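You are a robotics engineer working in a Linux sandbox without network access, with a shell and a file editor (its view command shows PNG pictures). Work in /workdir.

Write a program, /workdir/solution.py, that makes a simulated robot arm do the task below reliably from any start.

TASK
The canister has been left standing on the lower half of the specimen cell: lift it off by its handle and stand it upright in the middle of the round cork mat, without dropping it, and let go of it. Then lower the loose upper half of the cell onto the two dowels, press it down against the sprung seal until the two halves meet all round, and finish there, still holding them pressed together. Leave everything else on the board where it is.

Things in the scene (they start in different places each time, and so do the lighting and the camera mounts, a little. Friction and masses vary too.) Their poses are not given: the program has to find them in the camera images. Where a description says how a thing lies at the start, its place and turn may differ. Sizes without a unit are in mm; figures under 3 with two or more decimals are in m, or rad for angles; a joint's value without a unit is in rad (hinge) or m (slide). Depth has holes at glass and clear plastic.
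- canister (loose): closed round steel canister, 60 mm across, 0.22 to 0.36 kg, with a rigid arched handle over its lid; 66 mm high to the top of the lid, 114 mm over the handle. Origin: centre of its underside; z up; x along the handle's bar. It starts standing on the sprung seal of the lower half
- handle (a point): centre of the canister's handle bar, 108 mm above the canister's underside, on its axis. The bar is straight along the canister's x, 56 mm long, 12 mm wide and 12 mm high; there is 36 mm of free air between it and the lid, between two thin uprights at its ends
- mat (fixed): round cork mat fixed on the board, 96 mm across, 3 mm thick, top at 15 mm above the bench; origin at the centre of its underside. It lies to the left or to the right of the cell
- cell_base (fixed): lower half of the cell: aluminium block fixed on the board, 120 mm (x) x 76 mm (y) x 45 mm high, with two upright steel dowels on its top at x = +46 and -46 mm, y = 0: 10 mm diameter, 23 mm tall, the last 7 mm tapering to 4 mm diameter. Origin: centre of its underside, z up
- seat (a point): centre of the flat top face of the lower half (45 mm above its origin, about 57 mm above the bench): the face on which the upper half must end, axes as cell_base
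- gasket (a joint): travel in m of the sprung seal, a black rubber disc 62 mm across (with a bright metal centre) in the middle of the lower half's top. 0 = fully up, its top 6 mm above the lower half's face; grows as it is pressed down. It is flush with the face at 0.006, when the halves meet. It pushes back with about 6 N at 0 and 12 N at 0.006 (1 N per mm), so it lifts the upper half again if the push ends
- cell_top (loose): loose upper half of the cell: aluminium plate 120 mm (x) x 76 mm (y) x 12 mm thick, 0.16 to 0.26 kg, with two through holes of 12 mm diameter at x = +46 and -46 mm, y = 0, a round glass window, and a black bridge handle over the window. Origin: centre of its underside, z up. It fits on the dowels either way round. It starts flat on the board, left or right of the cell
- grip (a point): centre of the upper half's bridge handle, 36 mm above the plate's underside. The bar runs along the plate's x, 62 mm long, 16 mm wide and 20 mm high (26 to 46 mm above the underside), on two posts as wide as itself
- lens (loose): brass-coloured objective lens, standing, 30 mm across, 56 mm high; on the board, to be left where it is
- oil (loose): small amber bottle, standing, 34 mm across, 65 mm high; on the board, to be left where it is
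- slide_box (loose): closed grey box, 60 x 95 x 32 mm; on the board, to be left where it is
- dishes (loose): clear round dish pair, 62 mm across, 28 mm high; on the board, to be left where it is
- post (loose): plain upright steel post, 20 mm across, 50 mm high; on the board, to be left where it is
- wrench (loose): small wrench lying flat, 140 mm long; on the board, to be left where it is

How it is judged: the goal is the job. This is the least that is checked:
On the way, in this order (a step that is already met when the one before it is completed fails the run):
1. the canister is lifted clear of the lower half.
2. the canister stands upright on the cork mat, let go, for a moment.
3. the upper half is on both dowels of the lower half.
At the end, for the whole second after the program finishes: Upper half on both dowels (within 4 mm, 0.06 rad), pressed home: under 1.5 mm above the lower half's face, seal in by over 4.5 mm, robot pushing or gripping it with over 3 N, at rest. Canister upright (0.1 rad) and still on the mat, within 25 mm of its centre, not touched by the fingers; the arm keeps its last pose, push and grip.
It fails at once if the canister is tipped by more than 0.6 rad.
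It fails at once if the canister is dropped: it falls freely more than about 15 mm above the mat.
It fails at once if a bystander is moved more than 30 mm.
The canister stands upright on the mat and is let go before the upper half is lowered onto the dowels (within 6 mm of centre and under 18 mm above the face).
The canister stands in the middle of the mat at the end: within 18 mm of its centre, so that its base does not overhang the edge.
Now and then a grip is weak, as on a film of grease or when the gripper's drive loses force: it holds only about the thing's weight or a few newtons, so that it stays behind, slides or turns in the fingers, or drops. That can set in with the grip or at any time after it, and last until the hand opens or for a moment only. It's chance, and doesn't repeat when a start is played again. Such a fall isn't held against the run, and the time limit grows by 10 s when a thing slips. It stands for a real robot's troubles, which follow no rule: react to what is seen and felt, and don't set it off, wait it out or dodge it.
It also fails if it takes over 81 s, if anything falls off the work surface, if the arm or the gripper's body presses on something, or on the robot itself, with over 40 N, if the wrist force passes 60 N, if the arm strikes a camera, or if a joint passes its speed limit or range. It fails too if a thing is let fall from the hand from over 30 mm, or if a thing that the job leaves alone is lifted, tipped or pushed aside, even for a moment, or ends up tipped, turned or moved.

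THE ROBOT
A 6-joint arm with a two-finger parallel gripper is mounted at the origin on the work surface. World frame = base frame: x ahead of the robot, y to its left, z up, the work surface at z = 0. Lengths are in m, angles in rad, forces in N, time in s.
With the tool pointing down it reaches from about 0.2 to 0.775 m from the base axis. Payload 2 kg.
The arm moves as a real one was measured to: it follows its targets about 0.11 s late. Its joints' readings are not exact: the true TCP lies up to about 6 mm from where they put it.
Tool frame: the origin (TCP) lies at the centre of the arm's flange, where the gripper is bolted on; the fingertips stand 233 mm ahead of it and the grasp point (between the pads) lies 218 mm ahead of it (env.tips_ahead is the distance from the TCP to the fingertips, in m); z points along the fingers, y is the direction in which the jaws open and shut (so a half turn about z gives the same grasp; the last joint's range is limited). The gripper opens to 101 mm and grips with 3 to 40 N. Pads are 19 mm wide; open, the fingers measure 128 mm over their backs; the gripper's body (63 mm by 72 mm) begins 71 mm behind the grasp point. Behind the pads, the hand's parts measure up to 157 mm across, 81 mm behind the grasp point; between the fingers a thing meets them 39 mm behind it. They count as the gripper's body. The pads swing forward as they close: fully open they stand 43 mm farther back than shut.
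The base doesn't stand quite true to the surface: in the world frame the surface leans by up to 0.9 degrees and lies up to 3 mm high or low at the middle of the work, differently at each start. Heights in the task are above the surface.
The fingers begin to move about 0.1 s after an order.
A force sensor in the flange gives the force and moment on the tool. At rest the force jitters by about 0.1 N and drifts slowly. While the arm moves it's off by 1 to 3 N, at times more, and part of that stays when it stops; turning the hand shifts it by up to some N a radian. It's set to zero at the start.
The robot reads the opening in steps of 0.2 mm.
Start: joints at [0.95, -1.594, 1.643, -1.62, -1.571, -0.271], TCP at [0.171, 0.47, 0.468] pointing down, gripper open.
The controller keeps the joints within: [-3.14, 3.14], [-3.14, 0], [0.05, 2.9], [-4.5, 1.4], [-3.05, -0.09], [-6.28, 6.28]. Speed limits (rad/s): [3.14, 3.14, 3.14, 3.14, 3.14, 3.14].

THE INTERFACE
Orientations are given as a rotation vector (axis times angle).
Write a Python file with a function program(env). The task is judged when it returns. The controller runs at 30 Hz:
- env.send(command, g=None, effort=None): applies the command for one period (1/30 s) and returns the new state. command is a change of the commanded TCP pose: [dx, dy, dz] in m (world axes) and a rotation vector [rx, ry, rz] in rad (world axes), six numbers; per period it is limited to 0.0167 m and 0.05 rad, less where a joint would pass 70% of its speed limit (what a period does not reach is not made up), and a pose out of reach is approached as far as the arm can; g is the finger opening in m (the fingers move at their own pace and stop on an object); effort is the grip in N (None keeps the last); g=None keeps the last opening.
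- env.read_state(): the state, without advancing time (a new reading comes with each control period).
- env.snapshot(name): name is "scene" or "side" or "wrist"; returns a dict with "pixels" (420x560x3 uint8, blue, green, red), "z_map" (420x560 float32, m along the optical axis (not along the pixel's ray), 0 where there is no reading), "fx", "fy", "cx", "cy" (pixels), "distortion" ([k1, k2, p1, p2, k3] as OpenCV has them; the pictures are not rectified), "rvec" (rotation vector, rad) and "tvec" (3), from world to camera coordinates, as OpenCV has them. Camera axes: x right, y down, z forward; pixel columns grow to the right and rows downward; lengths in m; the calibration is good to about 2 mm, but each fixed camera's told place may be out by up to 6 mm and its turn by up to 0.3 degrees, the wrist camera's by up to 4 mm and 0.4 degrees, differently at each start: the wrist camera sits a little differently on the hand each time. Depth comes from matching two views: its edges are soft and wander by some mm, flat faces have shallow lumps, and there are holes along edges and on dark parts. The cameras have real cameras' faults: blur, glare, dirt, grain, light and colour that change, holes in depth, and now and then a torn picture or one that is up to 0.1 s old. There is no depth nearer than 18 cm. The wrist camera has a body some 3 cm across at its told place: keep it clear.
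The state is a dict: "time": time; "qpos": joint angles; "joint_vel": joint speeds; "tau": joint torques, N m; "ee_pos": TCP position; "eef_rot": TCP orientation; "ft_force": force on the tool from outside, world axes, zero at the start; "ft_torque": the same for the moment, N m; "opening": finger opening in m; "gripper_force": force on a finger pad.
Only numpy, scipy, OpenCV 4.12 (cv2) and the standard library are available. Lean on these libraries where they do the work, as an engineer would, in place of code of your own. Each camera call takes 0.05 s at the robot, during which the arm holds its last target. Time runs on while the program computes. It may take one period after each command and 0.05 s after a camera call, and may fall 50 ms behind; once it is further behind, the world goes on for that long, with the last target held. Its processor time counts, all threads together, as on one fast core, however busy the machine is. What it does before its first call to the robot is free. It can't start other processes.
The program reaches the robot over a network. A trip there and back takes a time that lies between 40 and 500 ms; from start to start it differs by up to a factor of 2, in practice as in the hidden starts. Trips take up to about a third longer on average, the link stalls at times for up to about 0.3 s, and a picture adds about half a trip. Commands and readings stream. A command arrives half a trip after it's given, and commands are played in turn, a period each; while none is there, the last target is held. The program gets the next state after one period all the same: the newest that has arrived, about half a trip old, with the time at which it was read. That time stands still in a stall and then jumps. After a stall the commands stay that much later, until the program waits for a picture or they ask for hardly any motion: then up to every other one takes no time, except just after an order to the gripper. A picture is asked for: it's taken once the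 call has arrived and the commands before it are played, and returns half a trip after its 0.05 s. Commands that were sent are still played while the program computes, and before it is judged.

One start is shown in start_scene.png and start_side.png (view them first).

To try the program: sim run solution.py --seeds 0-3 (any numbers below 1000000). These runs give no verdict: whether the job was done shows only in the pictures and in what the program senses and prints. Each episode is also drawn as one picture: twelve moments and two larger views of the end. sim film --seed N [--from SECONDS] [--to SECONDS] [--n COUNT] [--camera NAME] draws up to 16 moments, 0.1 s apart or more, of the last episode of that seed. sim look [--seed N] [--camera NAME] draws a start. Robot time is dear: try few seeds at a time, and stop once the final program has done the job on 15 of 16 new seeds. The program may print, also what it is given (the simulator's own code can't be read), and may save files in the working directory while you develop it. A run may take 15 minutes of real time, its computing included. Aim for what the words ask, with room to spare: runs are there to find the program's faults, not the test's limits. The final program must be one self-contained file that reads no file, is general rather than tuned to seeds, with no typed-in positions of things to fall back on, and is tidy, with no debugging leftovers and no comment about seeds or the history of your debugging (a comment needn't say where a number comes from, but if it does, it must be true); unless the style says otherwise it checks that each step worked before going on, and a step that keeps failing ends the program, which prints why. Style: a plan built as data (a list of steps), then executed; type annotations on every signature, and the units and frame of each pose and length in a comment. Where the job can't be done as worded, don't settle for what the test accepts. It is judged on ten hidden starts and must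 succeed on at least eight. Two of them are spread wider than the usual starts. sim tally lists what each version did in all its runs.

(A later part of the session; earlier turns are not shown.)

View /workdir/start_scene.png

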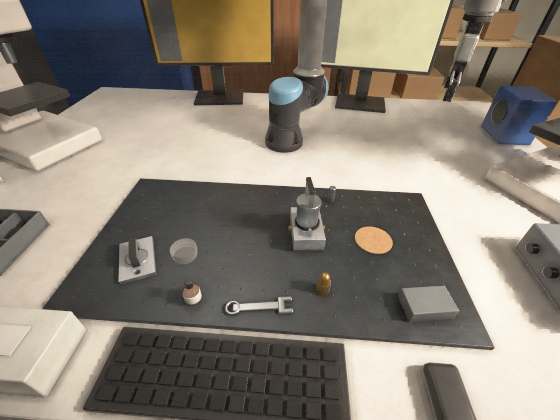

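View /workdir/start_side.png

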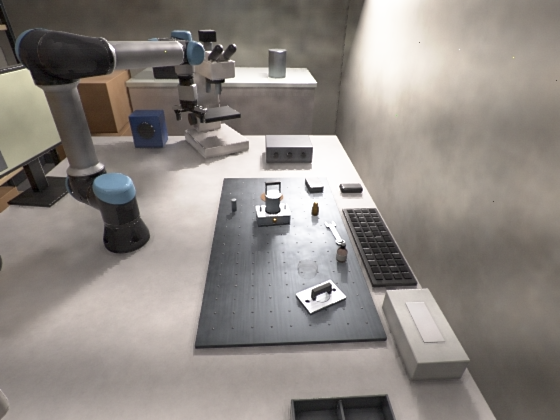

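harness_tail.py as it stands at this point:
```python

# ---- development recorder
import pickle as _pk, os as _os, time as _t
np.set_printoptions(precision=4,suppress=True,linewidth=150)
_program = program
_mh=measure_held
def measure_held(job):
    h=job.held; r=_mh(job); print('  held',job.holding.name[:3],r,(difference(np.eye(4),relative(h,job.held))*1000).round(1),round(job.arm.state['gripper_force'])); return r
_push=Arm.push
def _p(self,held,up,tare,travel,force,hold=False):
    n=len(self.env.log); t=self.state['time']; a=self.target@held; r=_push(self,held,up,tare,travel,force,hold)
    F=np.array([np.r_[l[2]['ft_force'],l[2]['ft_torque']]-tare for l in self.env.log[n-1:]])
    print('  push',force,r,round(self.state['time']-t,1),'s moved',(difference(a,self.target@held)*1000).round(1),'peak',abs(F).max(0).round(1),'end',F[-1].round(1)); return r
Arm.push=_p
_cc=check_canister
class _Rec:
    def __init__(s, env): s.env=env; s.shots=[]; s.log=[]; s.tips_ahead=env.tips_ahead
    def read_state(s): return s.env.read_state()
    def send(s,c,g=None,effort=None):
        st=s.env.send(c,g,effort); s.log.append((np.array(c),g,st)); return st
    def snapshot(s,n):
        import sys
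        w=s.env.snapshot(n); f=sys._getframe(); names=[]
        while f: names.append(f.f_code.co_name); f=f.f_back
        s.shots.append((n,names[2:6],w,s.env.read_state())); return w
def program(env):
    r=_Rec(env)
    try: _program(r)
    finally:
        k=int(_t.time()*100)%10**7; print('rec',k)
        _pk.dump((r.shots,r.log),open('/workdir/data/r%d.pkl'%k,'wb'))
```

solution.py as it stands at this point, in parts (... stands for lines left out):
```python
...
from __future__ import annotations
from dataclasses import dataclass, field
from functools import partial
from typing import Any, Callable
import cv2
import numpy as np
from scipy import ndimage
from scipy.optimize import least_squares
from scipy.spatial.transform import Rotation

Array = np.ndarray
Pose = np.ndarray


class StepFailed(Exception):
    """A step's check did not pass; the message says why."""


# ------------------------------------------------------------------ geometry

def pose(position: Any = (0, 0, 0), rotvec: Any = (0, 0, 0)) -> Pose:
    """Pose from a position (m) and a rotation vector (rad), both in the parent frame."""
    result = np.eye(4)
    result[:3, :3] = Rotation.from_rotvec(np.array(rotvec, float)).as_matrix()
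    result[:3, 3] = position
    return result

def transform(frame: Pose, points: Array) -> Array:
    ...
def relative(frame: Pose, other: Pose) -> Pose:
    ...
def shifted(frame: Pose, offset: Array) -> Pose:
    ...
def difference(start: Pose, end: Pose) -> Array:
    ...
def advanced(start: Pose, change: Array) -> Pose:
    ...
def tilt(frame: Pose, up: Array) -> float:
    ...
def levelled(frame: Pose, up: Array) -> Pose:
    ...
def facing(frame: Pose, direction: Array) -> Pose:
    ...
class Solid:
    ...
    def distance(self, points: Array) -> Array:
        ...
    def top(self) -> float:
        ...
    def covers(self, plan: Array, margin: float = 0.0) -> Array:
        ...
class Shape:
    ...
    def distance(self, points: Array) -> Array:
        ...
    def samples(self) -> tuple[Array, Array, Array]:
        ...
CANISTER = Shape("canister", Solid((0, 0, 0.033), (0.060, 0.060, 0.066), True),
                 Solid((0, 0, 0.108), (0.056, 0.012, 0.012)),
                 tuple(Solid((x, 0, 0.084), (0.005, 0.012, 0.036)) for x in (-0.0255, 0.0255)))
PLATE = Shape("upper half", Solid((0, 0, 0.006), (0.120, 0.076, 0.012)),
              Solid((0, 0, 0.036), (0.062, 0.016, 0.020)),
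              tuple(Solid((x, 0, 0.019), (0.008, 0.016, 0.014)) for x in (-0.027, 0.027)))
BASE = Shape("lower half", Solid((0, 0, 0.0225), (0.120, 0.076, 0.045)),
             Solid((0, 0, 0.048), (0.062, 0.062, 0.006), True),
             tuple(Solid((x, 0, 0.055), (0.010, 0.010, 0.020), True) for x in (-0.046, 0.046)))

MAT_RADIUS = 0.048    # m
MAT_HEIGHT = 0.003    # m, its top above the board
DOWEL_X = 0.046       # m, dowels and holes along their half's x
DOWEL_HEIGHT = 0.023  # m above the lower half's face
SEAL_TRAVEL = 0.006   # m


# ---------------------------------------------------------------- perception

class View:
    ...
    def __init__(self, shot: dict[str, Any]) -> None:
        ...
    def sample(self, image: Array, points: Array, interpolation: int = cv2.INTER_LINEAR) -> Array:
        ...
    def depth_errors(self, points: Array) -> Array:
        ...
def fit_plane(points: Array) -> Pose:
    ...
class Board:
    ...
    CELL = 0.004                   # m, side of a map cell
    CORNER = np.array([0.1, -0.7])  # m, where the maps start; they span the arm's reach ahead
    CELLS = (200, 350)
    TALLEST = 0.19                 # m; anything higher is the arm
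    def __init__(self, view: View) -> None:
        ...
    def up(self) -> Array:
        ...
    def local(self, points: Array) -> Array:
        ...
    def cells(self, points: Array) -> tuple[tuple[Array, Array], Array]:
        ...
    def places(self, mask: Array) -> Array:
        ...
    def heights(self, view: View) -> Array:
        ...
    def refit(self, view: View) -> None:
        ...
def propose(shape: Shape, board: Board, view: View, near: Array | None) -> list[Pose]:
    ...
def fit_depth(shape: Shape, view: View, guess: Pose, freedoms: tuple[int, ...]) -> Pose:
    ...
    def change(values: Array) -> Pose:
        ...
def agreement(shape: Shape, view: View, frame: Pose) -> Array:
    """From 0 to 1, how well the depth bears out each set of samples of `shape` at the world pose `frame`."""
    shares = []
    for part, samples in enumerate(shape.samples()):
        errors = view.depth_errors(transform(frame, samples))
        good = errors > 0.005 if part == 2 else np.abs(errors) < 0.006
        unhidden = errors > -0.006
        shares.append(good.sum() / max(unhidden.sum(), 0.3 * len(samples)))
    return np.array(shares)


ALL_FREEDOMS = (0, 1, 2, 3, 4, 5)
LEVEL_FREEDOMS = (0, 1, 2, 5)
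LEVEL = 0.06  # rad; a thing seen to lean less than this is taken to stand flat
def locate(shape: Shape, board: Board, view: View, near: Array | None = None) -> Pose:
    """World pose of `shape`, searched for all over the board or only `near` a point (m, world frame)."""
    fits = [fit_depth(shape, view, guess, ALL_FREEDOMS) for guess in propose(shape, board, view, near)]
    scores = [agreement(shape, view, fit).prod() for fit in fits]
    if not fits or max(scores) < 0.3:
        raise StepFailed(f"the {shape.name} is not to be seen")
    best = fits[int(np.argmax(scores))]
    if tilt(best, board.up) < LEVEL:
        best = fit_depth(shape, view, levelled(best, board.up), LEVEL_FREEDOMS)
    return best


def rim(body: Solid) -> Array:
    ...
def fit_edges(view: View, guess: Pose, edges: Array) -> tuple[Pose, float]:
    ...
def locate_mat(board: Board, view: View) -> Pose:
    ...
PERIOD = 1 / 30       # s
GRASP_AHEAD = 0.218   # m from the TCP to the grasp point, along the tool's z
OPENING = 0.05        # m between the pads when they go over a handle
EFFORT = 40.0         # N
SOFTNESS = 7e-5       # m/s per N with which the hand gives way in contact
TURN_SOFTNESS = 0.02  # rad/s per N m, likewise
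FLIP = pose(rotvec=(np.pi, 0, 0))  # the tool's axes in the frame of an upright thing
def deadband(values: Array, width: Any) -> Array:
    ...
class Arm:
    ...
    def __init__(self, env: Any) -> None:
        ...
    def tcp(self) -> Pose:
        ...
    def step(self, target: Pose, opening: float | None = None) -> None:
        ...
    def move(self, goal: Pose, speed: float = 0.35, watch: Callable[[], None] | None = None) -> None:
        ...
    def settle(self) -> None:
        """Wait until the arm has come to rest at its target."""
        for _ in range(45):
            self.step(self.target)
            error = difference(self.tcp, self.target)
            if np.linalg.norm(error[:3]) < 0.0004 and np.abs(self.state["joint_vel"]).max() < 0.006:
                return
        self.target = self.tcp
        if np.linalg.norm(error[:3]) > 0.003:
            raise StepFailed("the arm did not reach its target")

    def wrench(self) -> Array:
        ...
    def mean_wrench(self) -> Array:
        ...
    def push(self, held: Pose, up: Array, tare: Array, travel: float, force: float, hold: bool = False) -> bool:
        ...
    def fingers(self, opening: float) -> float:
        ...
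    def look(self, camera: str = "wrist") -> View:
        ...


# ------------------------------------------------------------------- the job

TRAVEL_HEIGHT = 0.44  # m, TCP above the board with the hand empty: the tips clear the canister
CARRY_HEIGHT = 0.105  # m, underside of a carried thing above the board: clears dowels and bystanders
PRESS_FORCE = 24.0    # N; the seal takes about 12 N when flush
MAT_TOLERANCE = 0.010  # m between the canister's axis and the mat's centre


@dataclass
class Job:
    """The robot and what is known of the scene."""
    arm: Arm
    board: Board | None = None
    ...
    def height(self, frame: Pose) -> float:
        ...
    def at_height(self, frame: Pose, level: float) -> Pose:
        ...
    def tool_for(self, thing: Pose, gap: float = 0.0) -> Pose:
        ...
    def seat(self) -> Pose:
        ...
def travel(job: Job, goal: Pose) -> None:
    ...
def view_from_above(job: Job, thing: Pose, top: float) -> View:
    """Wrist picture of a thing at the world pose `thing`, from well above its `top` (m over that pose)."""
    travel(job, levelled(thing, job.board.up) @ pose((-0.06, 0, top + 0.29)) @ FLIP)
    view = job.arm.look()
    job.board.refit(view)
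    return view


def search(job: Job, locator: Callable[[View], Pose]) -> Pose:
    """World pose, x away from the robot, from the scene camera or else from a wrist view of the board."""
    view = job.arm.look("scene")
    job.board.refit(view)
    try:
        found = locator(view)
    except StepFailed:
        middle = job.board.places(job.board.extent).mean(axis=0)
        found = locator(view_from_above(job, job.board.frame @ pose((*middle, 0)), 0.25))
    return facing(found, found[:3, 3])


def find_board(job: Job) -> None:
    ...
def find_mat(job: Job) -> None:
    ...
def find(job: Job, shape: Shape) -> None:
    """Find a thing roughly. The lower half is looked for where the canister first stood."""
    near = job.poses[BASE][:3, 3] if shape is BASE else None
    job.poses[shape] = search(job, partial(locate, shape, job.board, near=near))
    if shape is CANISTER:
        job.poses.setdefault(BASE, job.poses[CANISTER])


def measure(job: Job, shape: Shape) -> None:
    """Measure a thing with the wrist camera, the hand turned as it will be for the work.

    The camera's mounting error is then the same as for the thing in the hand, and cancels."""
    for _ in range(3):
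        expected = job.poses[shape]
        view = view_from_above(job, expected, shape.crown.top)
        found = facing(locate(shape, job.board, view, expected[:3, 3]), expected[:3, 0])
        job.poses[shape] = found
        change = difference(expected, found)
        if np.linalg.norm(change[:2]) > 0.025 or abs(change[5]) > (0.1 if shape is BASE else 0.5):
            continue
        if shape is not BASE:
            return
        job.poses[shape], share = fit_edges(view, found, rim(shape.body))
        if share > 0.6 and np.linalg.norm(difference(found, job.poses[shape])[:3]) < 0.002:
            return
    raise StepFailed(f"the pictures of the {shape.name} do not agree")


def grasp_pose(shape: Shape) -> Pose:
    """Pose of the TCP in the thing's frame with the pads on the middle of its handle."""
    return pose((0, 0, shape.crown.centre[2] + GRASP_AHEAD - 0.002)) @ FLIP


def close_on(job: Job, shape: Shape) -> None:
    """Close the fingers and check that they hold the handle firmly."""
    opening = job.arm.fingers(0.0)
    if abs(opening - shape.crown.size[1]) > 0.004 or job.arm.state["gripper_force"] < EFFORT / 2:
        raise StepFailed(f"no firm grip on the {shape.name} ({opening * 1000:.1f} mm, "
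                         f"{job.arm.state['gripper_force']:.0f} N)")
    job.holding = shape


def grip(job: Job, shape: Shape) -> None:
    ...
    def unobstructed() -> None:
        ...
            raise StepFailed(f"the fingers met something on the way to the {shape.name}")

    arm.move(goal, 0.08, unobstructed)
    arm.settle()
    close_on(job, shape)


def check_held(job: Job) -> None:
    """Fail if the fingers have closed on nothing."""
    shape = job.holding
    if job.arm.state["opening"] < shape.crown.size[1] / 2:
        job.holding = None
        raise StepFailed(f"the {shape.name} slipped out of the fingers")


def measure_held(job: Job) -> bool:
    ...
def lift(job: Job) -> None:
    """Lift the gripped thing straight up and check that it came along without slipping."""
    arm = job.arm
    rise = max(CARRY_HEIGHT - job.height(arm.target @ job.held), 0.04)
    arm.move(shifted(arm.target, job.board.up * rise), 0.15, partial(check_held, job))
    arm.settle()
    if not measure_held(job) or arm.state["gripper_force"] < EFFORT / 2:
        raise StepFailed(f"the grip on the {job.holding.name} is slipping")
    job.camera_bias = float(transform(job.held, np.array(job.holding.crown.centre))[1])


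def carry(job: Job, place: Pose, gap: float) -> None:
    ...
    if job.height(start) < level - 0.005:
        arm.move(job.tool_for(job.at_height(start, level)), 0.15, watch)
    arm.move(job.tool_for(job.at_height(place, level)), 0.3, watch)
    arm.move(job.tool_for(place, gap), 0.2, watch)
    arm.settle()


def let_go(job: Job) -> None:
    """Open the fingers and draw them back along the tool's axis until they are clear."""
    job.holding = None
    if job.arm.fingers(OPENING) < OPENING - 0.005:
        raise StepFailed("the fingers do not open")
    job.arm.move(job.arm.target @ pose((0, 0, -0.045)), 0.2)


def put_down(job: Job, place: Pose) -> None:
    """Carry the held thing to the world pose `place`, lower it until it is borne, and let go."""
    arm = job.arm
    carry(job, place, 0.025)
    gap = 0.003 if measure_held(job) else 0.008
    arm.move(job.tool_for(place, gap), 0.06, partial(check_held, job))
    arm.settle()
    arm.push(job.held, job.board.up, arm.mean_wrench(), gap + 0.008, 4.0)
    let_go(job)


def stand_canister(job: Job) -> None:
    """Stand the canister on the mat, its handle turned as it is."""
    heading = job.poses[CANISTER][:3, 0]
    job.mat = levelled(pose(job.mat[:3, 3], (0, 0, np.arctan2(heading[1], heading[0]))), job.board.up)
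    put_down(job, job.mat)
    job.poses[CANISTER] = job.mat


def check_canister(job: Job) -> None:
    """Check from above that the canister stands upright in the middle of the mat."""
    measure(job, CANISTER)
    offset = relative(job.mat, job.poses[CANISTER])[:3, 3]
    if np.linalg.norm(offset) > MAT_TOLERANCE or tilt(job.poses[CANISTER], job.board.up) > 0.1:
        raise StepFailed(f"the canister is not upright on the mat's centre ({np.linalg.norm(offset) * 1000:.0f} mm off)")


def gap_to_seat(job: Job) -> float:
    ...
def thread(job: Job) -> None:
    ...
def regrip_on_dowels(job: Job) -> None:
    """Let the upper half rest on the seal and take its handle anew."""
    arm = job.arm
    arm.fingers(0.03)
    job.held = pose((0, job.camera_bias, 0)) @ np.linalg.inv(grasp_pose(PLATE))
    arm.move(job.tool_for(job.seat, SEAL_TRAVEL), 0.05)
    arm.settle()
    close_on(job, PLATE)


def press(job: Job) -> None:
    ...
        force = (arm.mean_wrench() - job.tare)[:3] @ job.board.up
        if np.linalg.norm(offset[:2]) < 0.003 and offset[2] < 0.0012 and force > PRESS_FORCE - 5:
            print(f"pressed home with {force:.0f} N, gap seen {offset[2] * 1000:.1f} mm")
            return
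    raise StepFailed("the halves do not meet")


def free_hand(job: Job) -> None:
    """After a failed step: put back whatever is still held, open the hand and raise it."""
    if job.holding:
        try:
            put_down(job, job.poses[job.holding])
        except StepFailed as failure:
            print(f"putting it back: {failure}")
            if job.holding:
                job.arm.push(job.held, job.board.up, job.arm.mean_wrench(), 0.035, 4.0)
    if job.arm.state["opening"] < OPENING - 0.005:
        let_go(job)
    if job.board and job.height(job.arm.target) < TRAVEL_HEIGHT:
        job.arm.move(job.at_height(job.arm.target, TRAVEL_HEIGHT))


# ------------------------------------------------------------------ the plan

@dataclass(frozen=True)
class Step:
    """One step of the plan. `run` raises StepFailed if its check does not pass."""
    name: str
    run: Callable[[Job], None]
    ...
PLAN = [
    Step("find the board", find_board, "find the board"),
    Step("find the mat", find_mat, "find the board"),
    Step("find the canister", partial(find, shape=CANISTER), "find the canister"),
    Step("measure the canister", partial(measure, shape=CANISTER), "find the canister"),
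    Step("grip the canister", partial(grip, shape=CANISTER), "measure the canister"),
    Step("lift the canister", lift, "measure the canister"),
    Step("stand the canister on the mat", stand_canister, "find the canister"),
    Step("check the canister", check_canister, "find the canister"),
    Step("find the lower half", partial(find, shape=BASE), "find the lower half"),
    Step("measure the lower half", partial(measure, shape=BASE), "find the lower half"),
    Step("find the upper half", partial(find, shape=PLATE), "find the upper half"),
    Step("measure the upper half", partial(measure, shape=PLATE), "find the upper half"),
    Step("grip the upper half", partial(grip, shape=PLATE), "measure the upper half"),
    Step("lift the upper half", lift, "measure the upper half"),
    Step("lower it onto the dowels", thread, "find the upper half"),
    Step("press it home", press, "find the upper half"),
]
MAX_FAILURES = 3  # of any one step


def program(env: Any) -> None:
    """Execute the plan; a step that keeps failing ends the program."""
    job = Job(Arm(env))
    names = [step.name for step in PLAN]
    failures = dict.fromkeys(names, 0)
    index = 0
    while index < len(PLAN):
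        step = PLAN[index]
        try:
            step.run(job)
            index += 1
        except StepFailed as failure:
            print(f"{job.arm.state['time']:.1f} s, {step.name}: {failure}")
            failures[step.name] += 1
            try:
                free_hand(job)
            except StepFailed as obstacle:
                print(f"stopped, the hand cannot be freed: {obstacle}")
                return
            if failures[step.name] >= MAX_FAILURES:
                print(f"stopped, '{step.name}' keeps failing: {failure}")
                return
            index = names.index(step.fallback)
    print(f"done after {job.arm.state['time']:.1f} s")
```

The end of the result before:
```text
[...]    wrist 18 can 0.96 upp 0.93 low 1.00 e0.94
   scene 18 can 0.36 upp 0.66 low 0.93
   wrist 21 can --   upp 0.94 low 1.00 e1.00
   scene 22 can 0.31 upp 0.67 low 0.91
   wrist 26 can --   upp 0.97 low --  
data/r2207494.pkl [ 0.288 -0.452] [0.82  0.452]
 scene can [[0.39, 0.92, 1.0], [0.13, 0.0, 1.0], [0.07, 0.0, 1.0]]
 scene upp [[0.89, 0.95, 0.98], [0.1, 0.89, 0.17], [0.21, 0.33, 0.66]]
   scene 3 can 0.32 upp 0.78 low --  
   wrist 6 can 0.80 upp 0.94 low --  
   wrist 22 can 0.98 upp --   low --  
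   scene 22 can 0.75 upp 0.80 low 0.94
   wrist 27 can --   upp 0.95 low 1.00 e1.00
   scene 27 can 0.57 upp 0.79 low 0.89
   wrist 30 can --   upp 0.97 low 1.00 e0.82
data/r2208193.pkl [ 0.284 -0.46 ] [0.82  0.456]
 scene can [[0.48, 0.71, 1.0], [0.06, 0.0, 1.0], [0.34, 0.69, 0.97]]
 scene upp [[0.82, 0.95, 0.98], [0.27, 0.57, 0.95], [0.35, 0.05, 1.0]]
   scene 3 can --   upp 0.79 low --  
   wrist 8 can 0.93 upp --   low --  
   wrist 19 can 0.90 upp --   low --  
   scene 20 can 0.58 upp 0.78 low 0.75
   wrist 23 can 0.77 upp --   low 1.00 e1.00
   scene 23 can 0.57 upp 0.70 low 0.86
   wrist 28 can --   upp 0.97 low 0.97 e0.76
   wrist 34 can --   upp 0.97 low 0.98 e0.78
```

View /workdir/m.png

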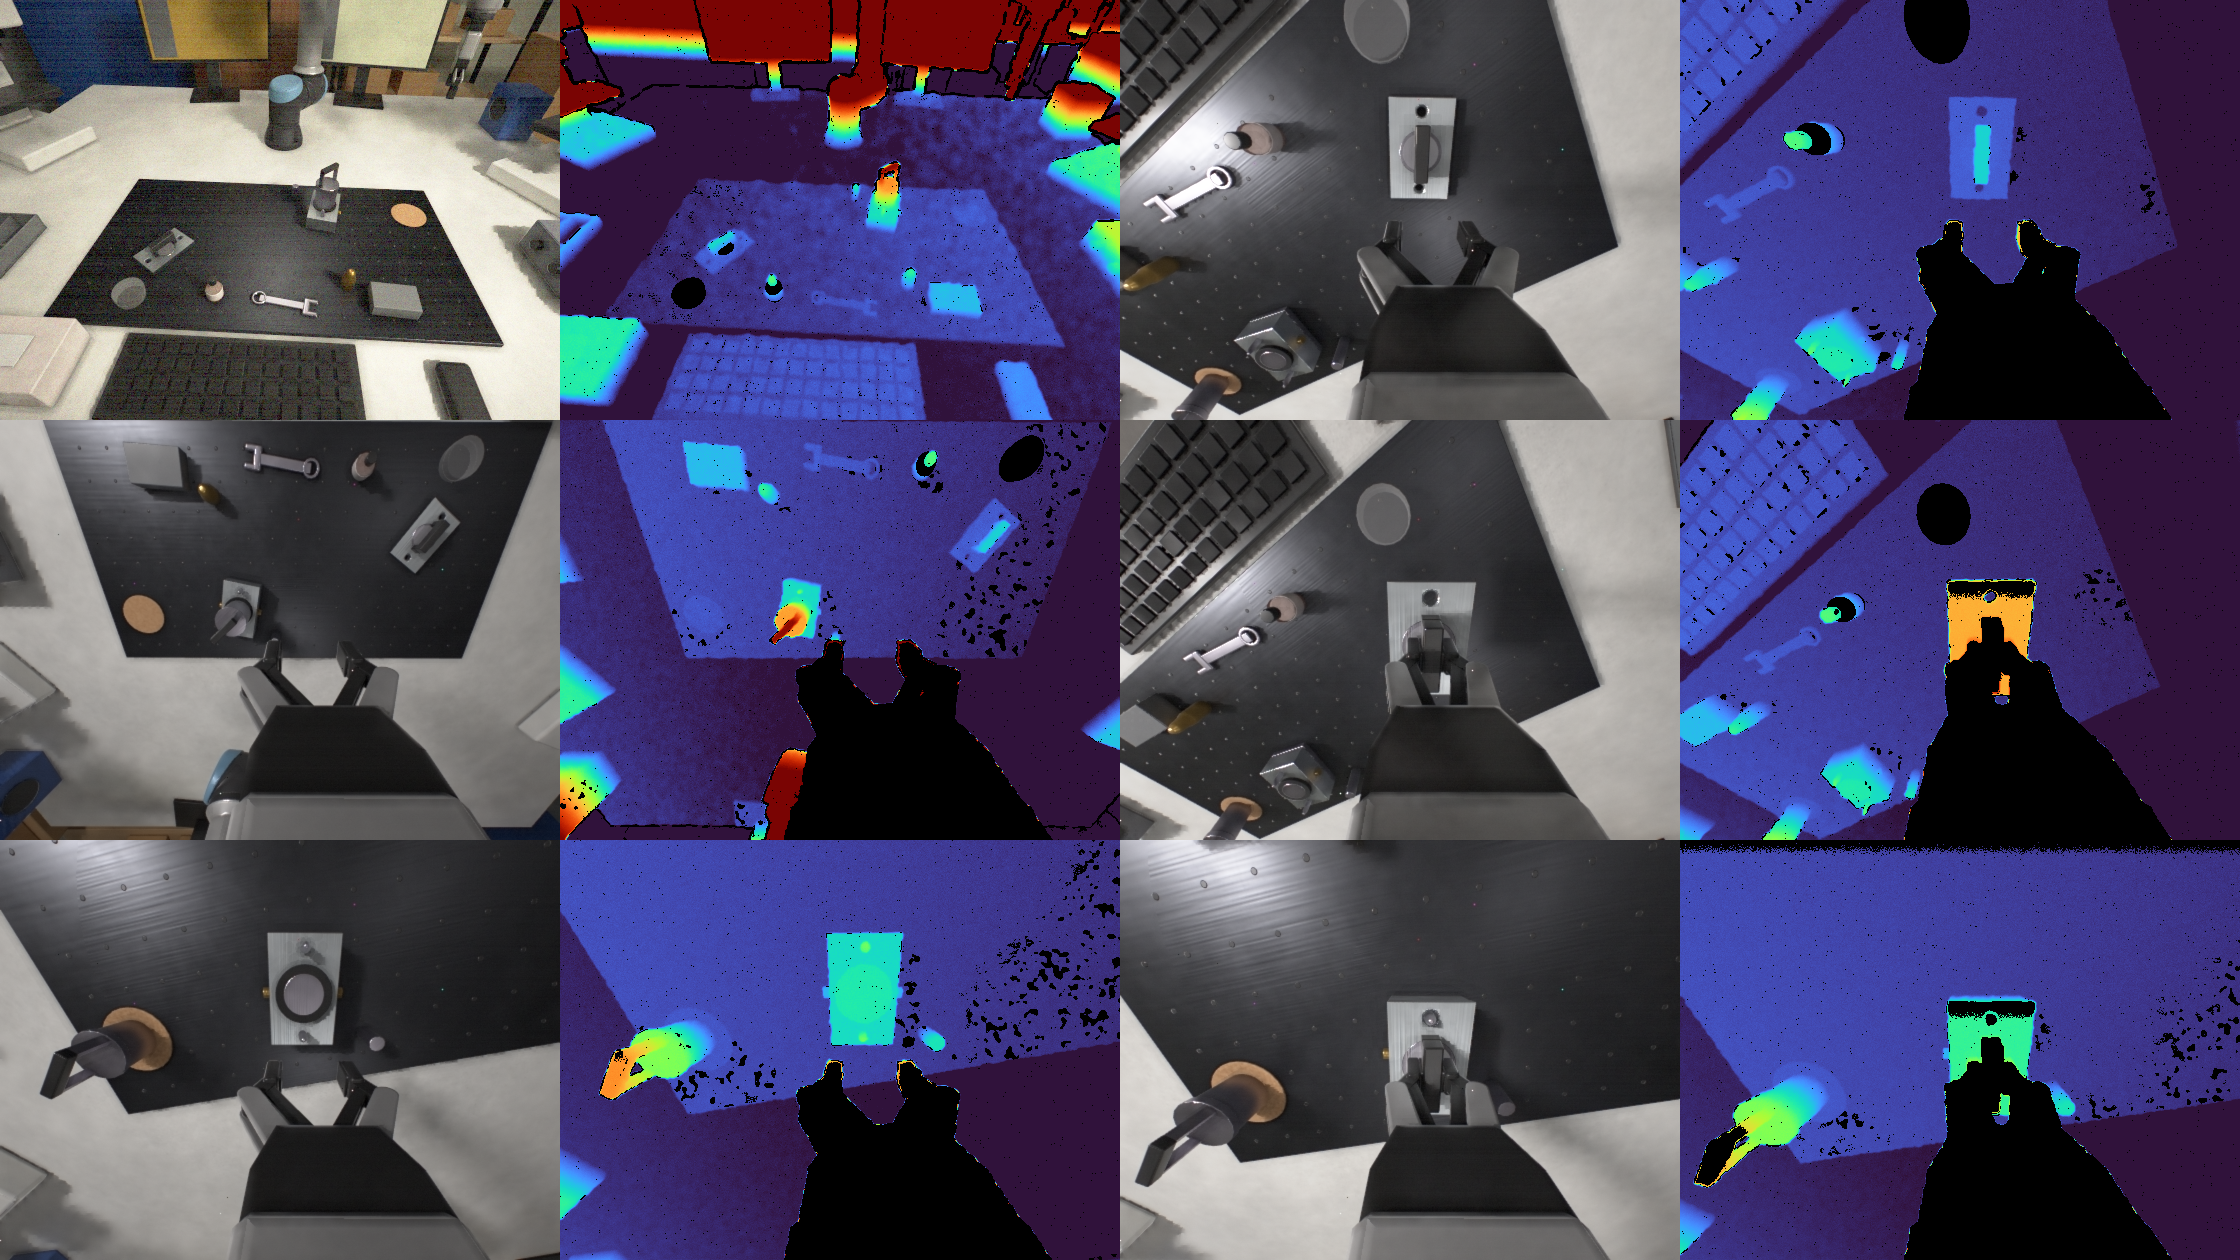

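```bash
cd /workdir; python3 - <<'E'
s=open('solution.py').read()
def rep(a,b):
    global s
    assert s.count(a)==1,(s.count(a),a)
    s=s.replace(a,b)
def between(a,b,new):
    global s
    i=s.index(a); j=s.index(b,i); s=s[:i]+new+s[j:]
rep('''the message says why."""
''','''the message says why."""


class Dropped(StepFailed):
    """The thing being carried has left the hand."""
''')
rep("max(scores) < 0.3","max(scores) < 0.2")
rep("0.3 * len(samples)","0.2 * len(samples)")
rep("np.linalg.norm(error[:3]) < 0.0004","np.linalg.norm(error[:3]) < 0.0007")
rep("DOWEL_X = 0.046       # m, dowels and holes along their half's x\n","")
rep('''MAT_TOLERANCE = 0.010  # m between the canister's axis and the mat's centre
''','''OFF_CENTRE = 0.010    # m allowed between the canister's axis and the mat's centre
SLIP = 0.003          # m; a thing that has moved more than this in the fingers has slipped
''')
rep("MAT_TOLERANCE","OFF_CENTRE")
rep('''"""World pose, x away from the robot, from the scene camera or else from a wrist view of the board."""''',
'''"""World pose of a thing, from the scene camera or else from a wrist view of the whole board.

    Of its two headings, the one ahead is taken, or in doubt the one nearer to the hand's."""''')
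rep("return facing(found, found[:3, 3])","return facing(found, np.array([1, 0, 0]) + 0.3 * job.arm.target[:3, 0])")
rep("def measure(job: Job, shape: Shape) -> None:","def measure(job: Job, shape: Shape) -> View:")
rep('''"""Measure a thing with the wrist camera, the hand turned as it will be for the work.

    The camera's mounting error is then the same as for the thing in the hand, and cancels."""''','''"""Measure a thing with the wrist camera and return the picture.

    The hand is turned as it will be for the work, so that the camera's mounting error is the
    same as for the thing in the hand, and cancels."""''')
rep('''        if shape is not BASE:
            return
''','''        if shape is not BASE:
            return view
''')
rep('''< 0.002:
            return
    raise''','''< 0.002:
            return view
    raise''')
between("def close_on(","def grip(",'''def check_firm(job: Job) -> None:
    """Fail unless the pads press on the held thing about as hard as ordered."""
    check_held(job)
    if job.arm.state["gripper_force"] < EFFORT / 2:
        raise StepFailed(f"the grip on the {job.holding.name} is weak")


def check_held(job: Job) -> None:
    """Fail if the fingers have closed on nothing."""
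    shape = job.holding
    if job.arm.state["opening"] < shape.crown.size[1] / 2:
        job.holding = None
        raise Dropped(f"the {shape.name} slipped out of the fingers")


def close_on(job: Job, shape: Shape) -> None:
    """Close the fingers and check that they hold the handle firmly."""
    opening, force = job.arm.fingers(0.0), job.arm.state["gripper_force"]
    if abs(opening - shape.crown.size[1]) > 0.004 or force < EFFORT / 2:
        raise StepFailed(f"no firm grip on the {shape.name} ({opening * 1000:.1f} mm, {force:.0f} N)")
    job.holding = shape


''')
i=s.rindex("def check_held("); j=s.index("def let_go(")
s=s[:i]+'''def measure_held(job: Job) -> float:
    """Measure the thing in the hand with the wrist camera.

    Returns how far (m) it has slid or swung in the fingers, or infinity if it is not to be seen."""
    shape, view, tcp = job.holding, job.arm.look(), job.arm.tcp
    job.arm.step(job.arm.target)
    check_held(job)
    expected, handle = tcp @ job.held, pose(shape.crown.centre)
    slips = [(slide, swing) for swing in (0, -0.3, 0.3, -0.6, 0.6) for slide in (0, -0.014)]  # m, rad
    for slide, swing in slips:
        guess = expected @ handle @ pose((0, 0, slide), (0, swing, 0)) @ np.linalg.inv(handle)
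        seen = fit_depth(shape, view, guess, ALL_FREEDOMS)
        if agreement(shape, view, seen)[1] > 0.7:
            break
    else:
        return np.inf
    half_length = shape.body.size[0] / 2
    swung = tilt(seen, expected[:3, 2]) * half_length
    if swung < SLIP:  # too little for the depth to tell
        swung = 0.0
        seen = fit_depth(shape, view, expected @ pose(relative(expected, seen)[:3, 3]), (0, 1, 2))
    if shape is PLATE:
        edges = rim(shape.body)
        refined, share = fit_edges(view, seen, edges[edges[:, 0] > 0])  # the hand hides the rest
        if share > 0.6:
            seen = refined
    job.held = relative(tcp, seen)
    return swung + abs(relative(expected, seen)[2, 3])


def lift(job: Job) -> None:
    """Lift the gripped thing straight up and check that it came along without slipping."""
    arm = job.arm
    rise = max(CARRY_HEIGHT - job.height(arm.target @ job.held), 0.04)
    arm.move(shifted(arm.target, job.board.up * rise), 0.15, partial(check_firm, job))
    arm.settle()
    if measure_held(job) > SLIP:
        raise StepFailed(f"the {job.holding.name} is slipping in the fingers")
    check_firm(job)
    job.camera_bias = float(transform(job.held, np.array(job.holding.crown.centre))[1])


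def carry(job: Job, place: Pose, gap: float) -> None:
    """Carry the held thing to `gap` (m) above the world pose `place`."""
    arm, watch = job.arm, partial(check_held, job)
    start = arm.target @ job.held
    if np.linalg.norm(difference(start, place)[:2]) > 0.01:
        level = max(CARRY_HEIGHT, job.height(start))
        route = np.linspace(start[:2, 3], place[:2, 3], 30)
        if job.holding is PLATE and np.linalg.norm(route - job.poses[CANISTER][:2, 3], axis=1).min() < 0.12:
            level = max(level, job.height(job.poses[CANISTER]) + CANISTER.crown.top + 0.03)
        if job.height(start) < level - 0.005:
            arm.move(job.tool_for(job.at_height(start, level)), 0.15, watch)
        arm.move(job.tool_for(job.at_height(place, level)), 0.3, watch)
    arm.move(job.tool_for(place, gap), 0.2, watch)
    arm.settle()


'''+s[j:]
between("def put_down(","def stand_canister(",'''def put_down(job: Job, place: Pose) -> None:
    """Carry the held thing to the world pose `place`, lower it until it is borne, and let go."""
    arm = job.arm
    above = relative(place, arm.target @ job.held)[:3, 3]
    hover = float(np.clip(np.linalg.norm(above), 0.003, 0.025))
    carry(job, place, hover)
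    gap = float(np.clip(measure_held(job), 0.003, hover))  # the more it has slipped, the longer it feels its way
    arm.move(job.tool_for(place, gap), 0.06, partial(check_held, job))
    arm.settle()
    borne = arm.push(job.held, job.board.up, arm.mean_wrench(), gap + 0.008, 4.0)
    if not borne:
        print(f"the {job.holding.name} was not felt to touch down")
    let_go(job)


''')
rep('''    measure(job, CANISTER)
    offset = relative(job.mat, job.poses[CANISTER])[:3, 3]
    if np.linalg.norm(offset) > OFF_CENTRE or tilt(job.poses[CANISTER], job.board.up) > 0.1:
        raise StepFailed(f"the canister is not upright on the mat's centre ({np.linalg.norm(offset) * 1000:.0f} mm off)")
''','''    job.mat = locate_mat(job.board, measure(job, CANISTER))
    offset = np.linalg.norm(relative(job.mat, job.poses[CANISTER])[:3, 3])
    lean = tilt(job.poses[CANISTER], job.board.up)
    if offset > OFF_CENTRE or lean > 0.1:
        raise StepFailed(f"the canister is {offset * 1000:.0f} mm off the mat's centre and leans {lean:.2f} rad")
    print(f"the canister stands {offset * 1000:.1f} mm from the mat's centre")
''')
rep('''    measure_held(job)
    arm.move(job.tool_for(job.seat, DOWEL_HEIGHT + 0.001)''','''    if not any(np.isfinite(measure_held(job)) for _ in range(2)):
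        raise StepFailed("the upper half is not to be seen in the hand")
    arm.move(job.tool_for(job.seat, DOWEL_HEIGHT + 0.001)''')
rep('''    arm.fingers(0.03)
''','''    job.holding = None
    arm.fingers(0.03)
''')
rep('''        measure_held(job)
        offset = relative(job.seat, arm.tcp @ job.held)[:3, 3]
        force = (arm.mean_wrench() - job.tare)[:3] @ job.board.up
        if np.linalg.norm(offset[:2]) < 0.003 and offset[2] < 0.0012 and force > PRESS_FORCE - 5:
''','''        if measure_held(job) > SLIP:
            continue
        offset = relative(job.seat, arm.tcp @ job.held)[:3, 3]
        force = (arm.mean_wrench() - job.tare)[:3] @ job.board.up
        firm = force > PRESS_FORCE - 5 and arm.state["gripper_force"] > EFFORT / 2
        if firm and np.linalg.norm(offset[:2]) < 0.003 and offset[2] < 0.0012:
''')
between("def free_hand(","    if job.arm.state[\"opening\"] < OPENING",'''def free_hand(job: Job) -> None:
    """After a failed step: put back whatever is still held, open the hand and raise it."""
    if job.holding:
        try:
            put_down(job, job.poses[job.holding])
        except Dropped as failure:
            print(f"putting it back: {failure}")
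''')
between("    run: Callable[[Job], None]","MAX_FAILURES",'''    run: Callable[[Job], Any]
    if_failed: str                 # name of the step to go on from after a failure
    if_dropped: str | None = None  # the same, if the carried thing has left the hand


PLAN = [
    Step("find the board", find_board, "find the board"),
    Step("find the mat", find_mat, "find the board"),
    Step("find the canister", partial(find, shape=CANISTER), "find the canister"),
    Step("measure the canister", partial(measure, shape=CANISTER), "find the canister"),
    Step("grip the canister", partial(grip, shape=CANISTER), "measure the canister"),
    Step("lift the canister", lift, "measure the canister"),
    Step("stand the canister on the mat", stand_canister, "find the canister"),
    Step("check the canister", check_canister, "find the canister"),
    Step("find the lower half", partial(find, shape=BASE), "find the lower half"),
    Step("measure the lower half", partial(measure, shape=BASE), "find the lower half"),
    Step("find the upper half", partial(find, shape=PLATE), "find the upper half"),
    Step("measure the upper half", partial(measure, shape=PLATE), "find the upper half"),
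    Step("grip the upper half", partial(grip, shape=PLATE), "measure the upper half"),
    Step("lift the upper half", lift, "measure the upper half"),
    Step("lower it onto the dowels", thread, "measure the lower half", if_dropped="find the upper half"),
    Step("press it home", press, "find the upper half"),
]
''')
rep("index = names.index(step.fallback)",'''dropped = isinstance(failure, Dropped) and step.if_dropped
            index = names.index(step.if_dropped if dropped else step.if_failed)''')
open('solution.py','w').write(s)
E
sed -i 's/job.holding.name\[:3\],r,/job.holding.name[:3],round(r*1000,1),/' harness_tail.py
cat > inject_tail.py <<'E'

# ---- fault injection (development only)
_send=_Rec.send; _st={'n':0,'on':False,'done':False,'weak':False}
_carry=carry
def carry(job,place,gap):
    if MODE.get('drop')==job.holding.name and not _st['done']:
        _st.update(on=True,a=(job.arm.target@job.held)[:2,3],b=place[:2,3],job=job)
    _carry(job,place,gap)
def _s(s,c,g=None,effort=None):
    if _st['on']:
        j=_st['job']; f=np.linalg.norm((j.arm.target@j.held)[:2,3]-_st['a'])
        tot=np.linalg.norm(_st['b']-_st['a'])
        if f>(MODE['at']*tot if MODE['at']>0 else tot+MODE['at']) or _st['n']:
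            _st['n']+=1; g=0.022 if _st['n']<6 else 0.0
            if _st['n']>=6: _st.update(on=False,done=True); print('  injected drop',s.log[-1][2]['time'])
    if _st['weak']:
        if g is not None and g>0.02: _st['weak']=False
        else: effort=3.0
    return _send(s,c,g,effort)
_Rec.send=_s
_thread=thread
def _th(job):
    if 'off' in MODE and not _st.get('o'):
        _st['o']=1; o=MODE['off']; job.poses[BASE]=job.poses[BASE]@pose((o[0],o[1],0),(0,o[3],o[2]))
    _thread(job)
    if MODE.get('weak') and not _st.get('w'): _st['w']=1; _st['weak']=True
PLAN[14]=Step(PLAN[14].name,_th,PLAN[14].if_failed,PLAN[14].if_dropped)
E
mk(){ (cat solution.py harness_tail.py; echo "MODE=$2"; cat inject_tail.py) > $1.py; }
mk ia "{'drop':'canister','at':0.45,'off':(0.002,0.002,0.02,0)}"
mk ib "{'drop':'upper half','at':0.4,'weak':1}"
sim run ia.py --seeds 7-8; sim run ib.py --seeds 9-10
```

```text
seed 7: ran (18.79 s, 1.18 s of it while the program computed)
  peaks (forces smoothed over 0.04 s; joint_speed as a share of its limit): {'wrist_N': 4.56, 'joint_speed': 0.36}
  printed:
      held can 0.4 [-1.2  0.7 -0.4 -0.  -0.  -0. ] 36
      injected drop 11.7667
    12.4 s, stand the canister on the mat: the canister slipped out of the fingers
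    15.7 s, find the canister: the canister is not to be seen
    16.4 s, find the canister: the canister is not to be seen
    17.2 s, find the canister: the canister is not to be seen
    stopped, 'find the canister' keeps failing: the canister is not to be seen
    rec 2224623
seed 8: ran (17.17 s, 1.14 s of it while the program computed)
  peaks (forces smoothed over 0.04 s; joint_speed as a share of its limit): {'wrist_N': 4.0, 'joint_speed': 0.28}
  printed:
      held can 0.4 [-1.4  0.5 -0.4  0.  -0.  -0. ] 36
      injected drop 10.4833
    10.8 s, stand the canister on the mat: the canister slipped out of the fingers
    13.9 s, find the canister: the canister is not to be seen
    14.7 s, find the canister: the canister is not to be seen
    15.5 s, find the canister: the canister is not to be seen
    stopped, 'find the canister' keeps failing: the canister is not to be seen
    rec 2224583
seed 7 drawn, picture: /workdir/pics/film_10_7.png
seed 8 drawn, picture: /workdir/pics/film_10_8.png
2 run
seed 9: ran (59.48 s, 3.19 s of it while the program computed)
  peaks (forces smoothed over 0.04 s; joint_speed as a share of its limit): {'wrist_N': 20.45, 'joint_speed': 0.42}
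  printed:
      held can 0.9 [-1.4 -1.6 -0.9  0.  -0.  -0. ] 36
      held can 0.1 [ 0.  -0.1  0.1  0.   0.   0. ] 36
      push 4.0 True 1.0 s moved [-0.  -0.  -5.6  0.   0.   0. ] peak [0.9 0.4 5.1 0.1 0.4 0. ] end [-0.9  0.4  5.1  0.1  0.4 -0. ]
    the canister stands 1.4 mm from the mat's centre
      held upp 0.8 [-0.2  0.1 -0.8 -0.   0.  -1.5] 35
      injected drop 29.775
    30.1 s, lower it onto the dowels: the upper half slipped out of the fingers
      held upp 0.8 [ 0.2 -0.  -0.8  0.  -0.  -2.8] 35
      held upp 0.1 [-0.2 -0.1 -0.1  0.  -0.   2.2] 35
      push 16.0 False 2.7 s moved [ -0.1  -0.1 -17.   -0.    0.    0. ] peak [0.5 0.7 0.7 0.  0.  0. ] end [ 0.1  0.4 -0.4 -0.  -0.  -0. ]
      push 24.0 False 3.6 s moved [ -0.2   0.  -13.    0.    0.2   0. ] peak [ 2.5  2.4 10.1  0.6  1.   0. ] end [-0.   1.7  9.9  0.5  0.1 -0. ]
    the upper half is not held home; gripping it anew
      push 24.0 False 2.5 s moved [ -0.1   0.  -11.3   0.    0.    0. ] peak [1.8 2.2 8.3 0.5 0.6 0. ] end [-0.4  1.8  7.6  0.4  0.1 -0. ]
    the upper half is not held home; gripping it anew
      push 24.0 True 4.7 s moved [-1.3  0.3 -7.8  0.   1.8 -0. ] peak [ 7.3  3.4 22.5  0.9  2.3  0. ] end [-2.1  2.1 22.5  0.5  0.8 -0. ]
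      held upp 0.7 [-0.2  0.  -0.7 -0.  -0.  -2.4] 39
    pressed home with 23 N, gap seen -0.7 mm
    done after 58.1 s
    rec 2231350
seed 10: ran (62.83 s, 3.25 s of it while the program computed)
  peaks (forces smoothed over 0.04 s; joint_speed as a share of its limit): {'wrist_N': 20.96, 'joint_speed': 0.45}
  printed:
      held can 0.4 [-0.9  1.6 -0.4  0.  -0.   0. ] 35
      held can 0.1 [-0.1  0.1 -0.1 -0.   0.   0. ] 35
      push 4.0 True 1.2 s moved [-0.1  0.1 -5.4  0.  -0.  -0. ] peak [1.2 0.6 4.7 0.1 0.3 0. ] end [-1.2  0.1  4.7 -0.1  0.3  0. ]
    the canister stands 2.0 mm from the mat's centre
      held upp 0.3 [ 0.3  1.1 -0.3  0.  -0.  -4. ] 37
      injected drop 32.6833
    33.2 s, lower it onto the dowels: the upper half slipped out of the fingers
      held upp 0.3 [ 0.6 -0.  -0.3  0.  -0.  -4.1] 37
      held upp 0.1 [-0.  -0.1 -0.1 -0.  -0.  -0.3] 37
      push 16.0 False 3.6 s moved [ -0.1   0.2 -17.1   0.    0.    0. ] peak [0.5 0.4 0.5 0.  0.  0. ] end [-0.1  0.  -0.3  0.  -0.  -0. ]
      push 24.0 False 5.3 s moved [ -0.2   0.1 -12.7   0.    0.    0. ] peak [ 2.4  1.3 10.8  0.4  0.8  0. ] end [-0.4  0.7 10.7  0.2  0.2 -0. ]
    the upper half is not held home; gripping it anew
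      push 24.0 True 5.5 s moved [-1.3  0.2 -8.  -0.   2.2  0. ] peak [ 5.2  1.9 22.3  0.6  1.8  0. ] end [-2.1  1.5 22.1  0.5  0.8  0. ]
      held upp 0.3 [-0.4 -0.  -0.3 -0.  -0.  -0.9] 39
    pressed home with 22 N, gap seen -0.4 mm
    done after 61.4 s
    rec 2231302
seed 9 drawn, picture: /workdir/pics/film_12_9.png
seed 10 drawn, picture: /workdir/pics/film_12_10.png
2 run
```

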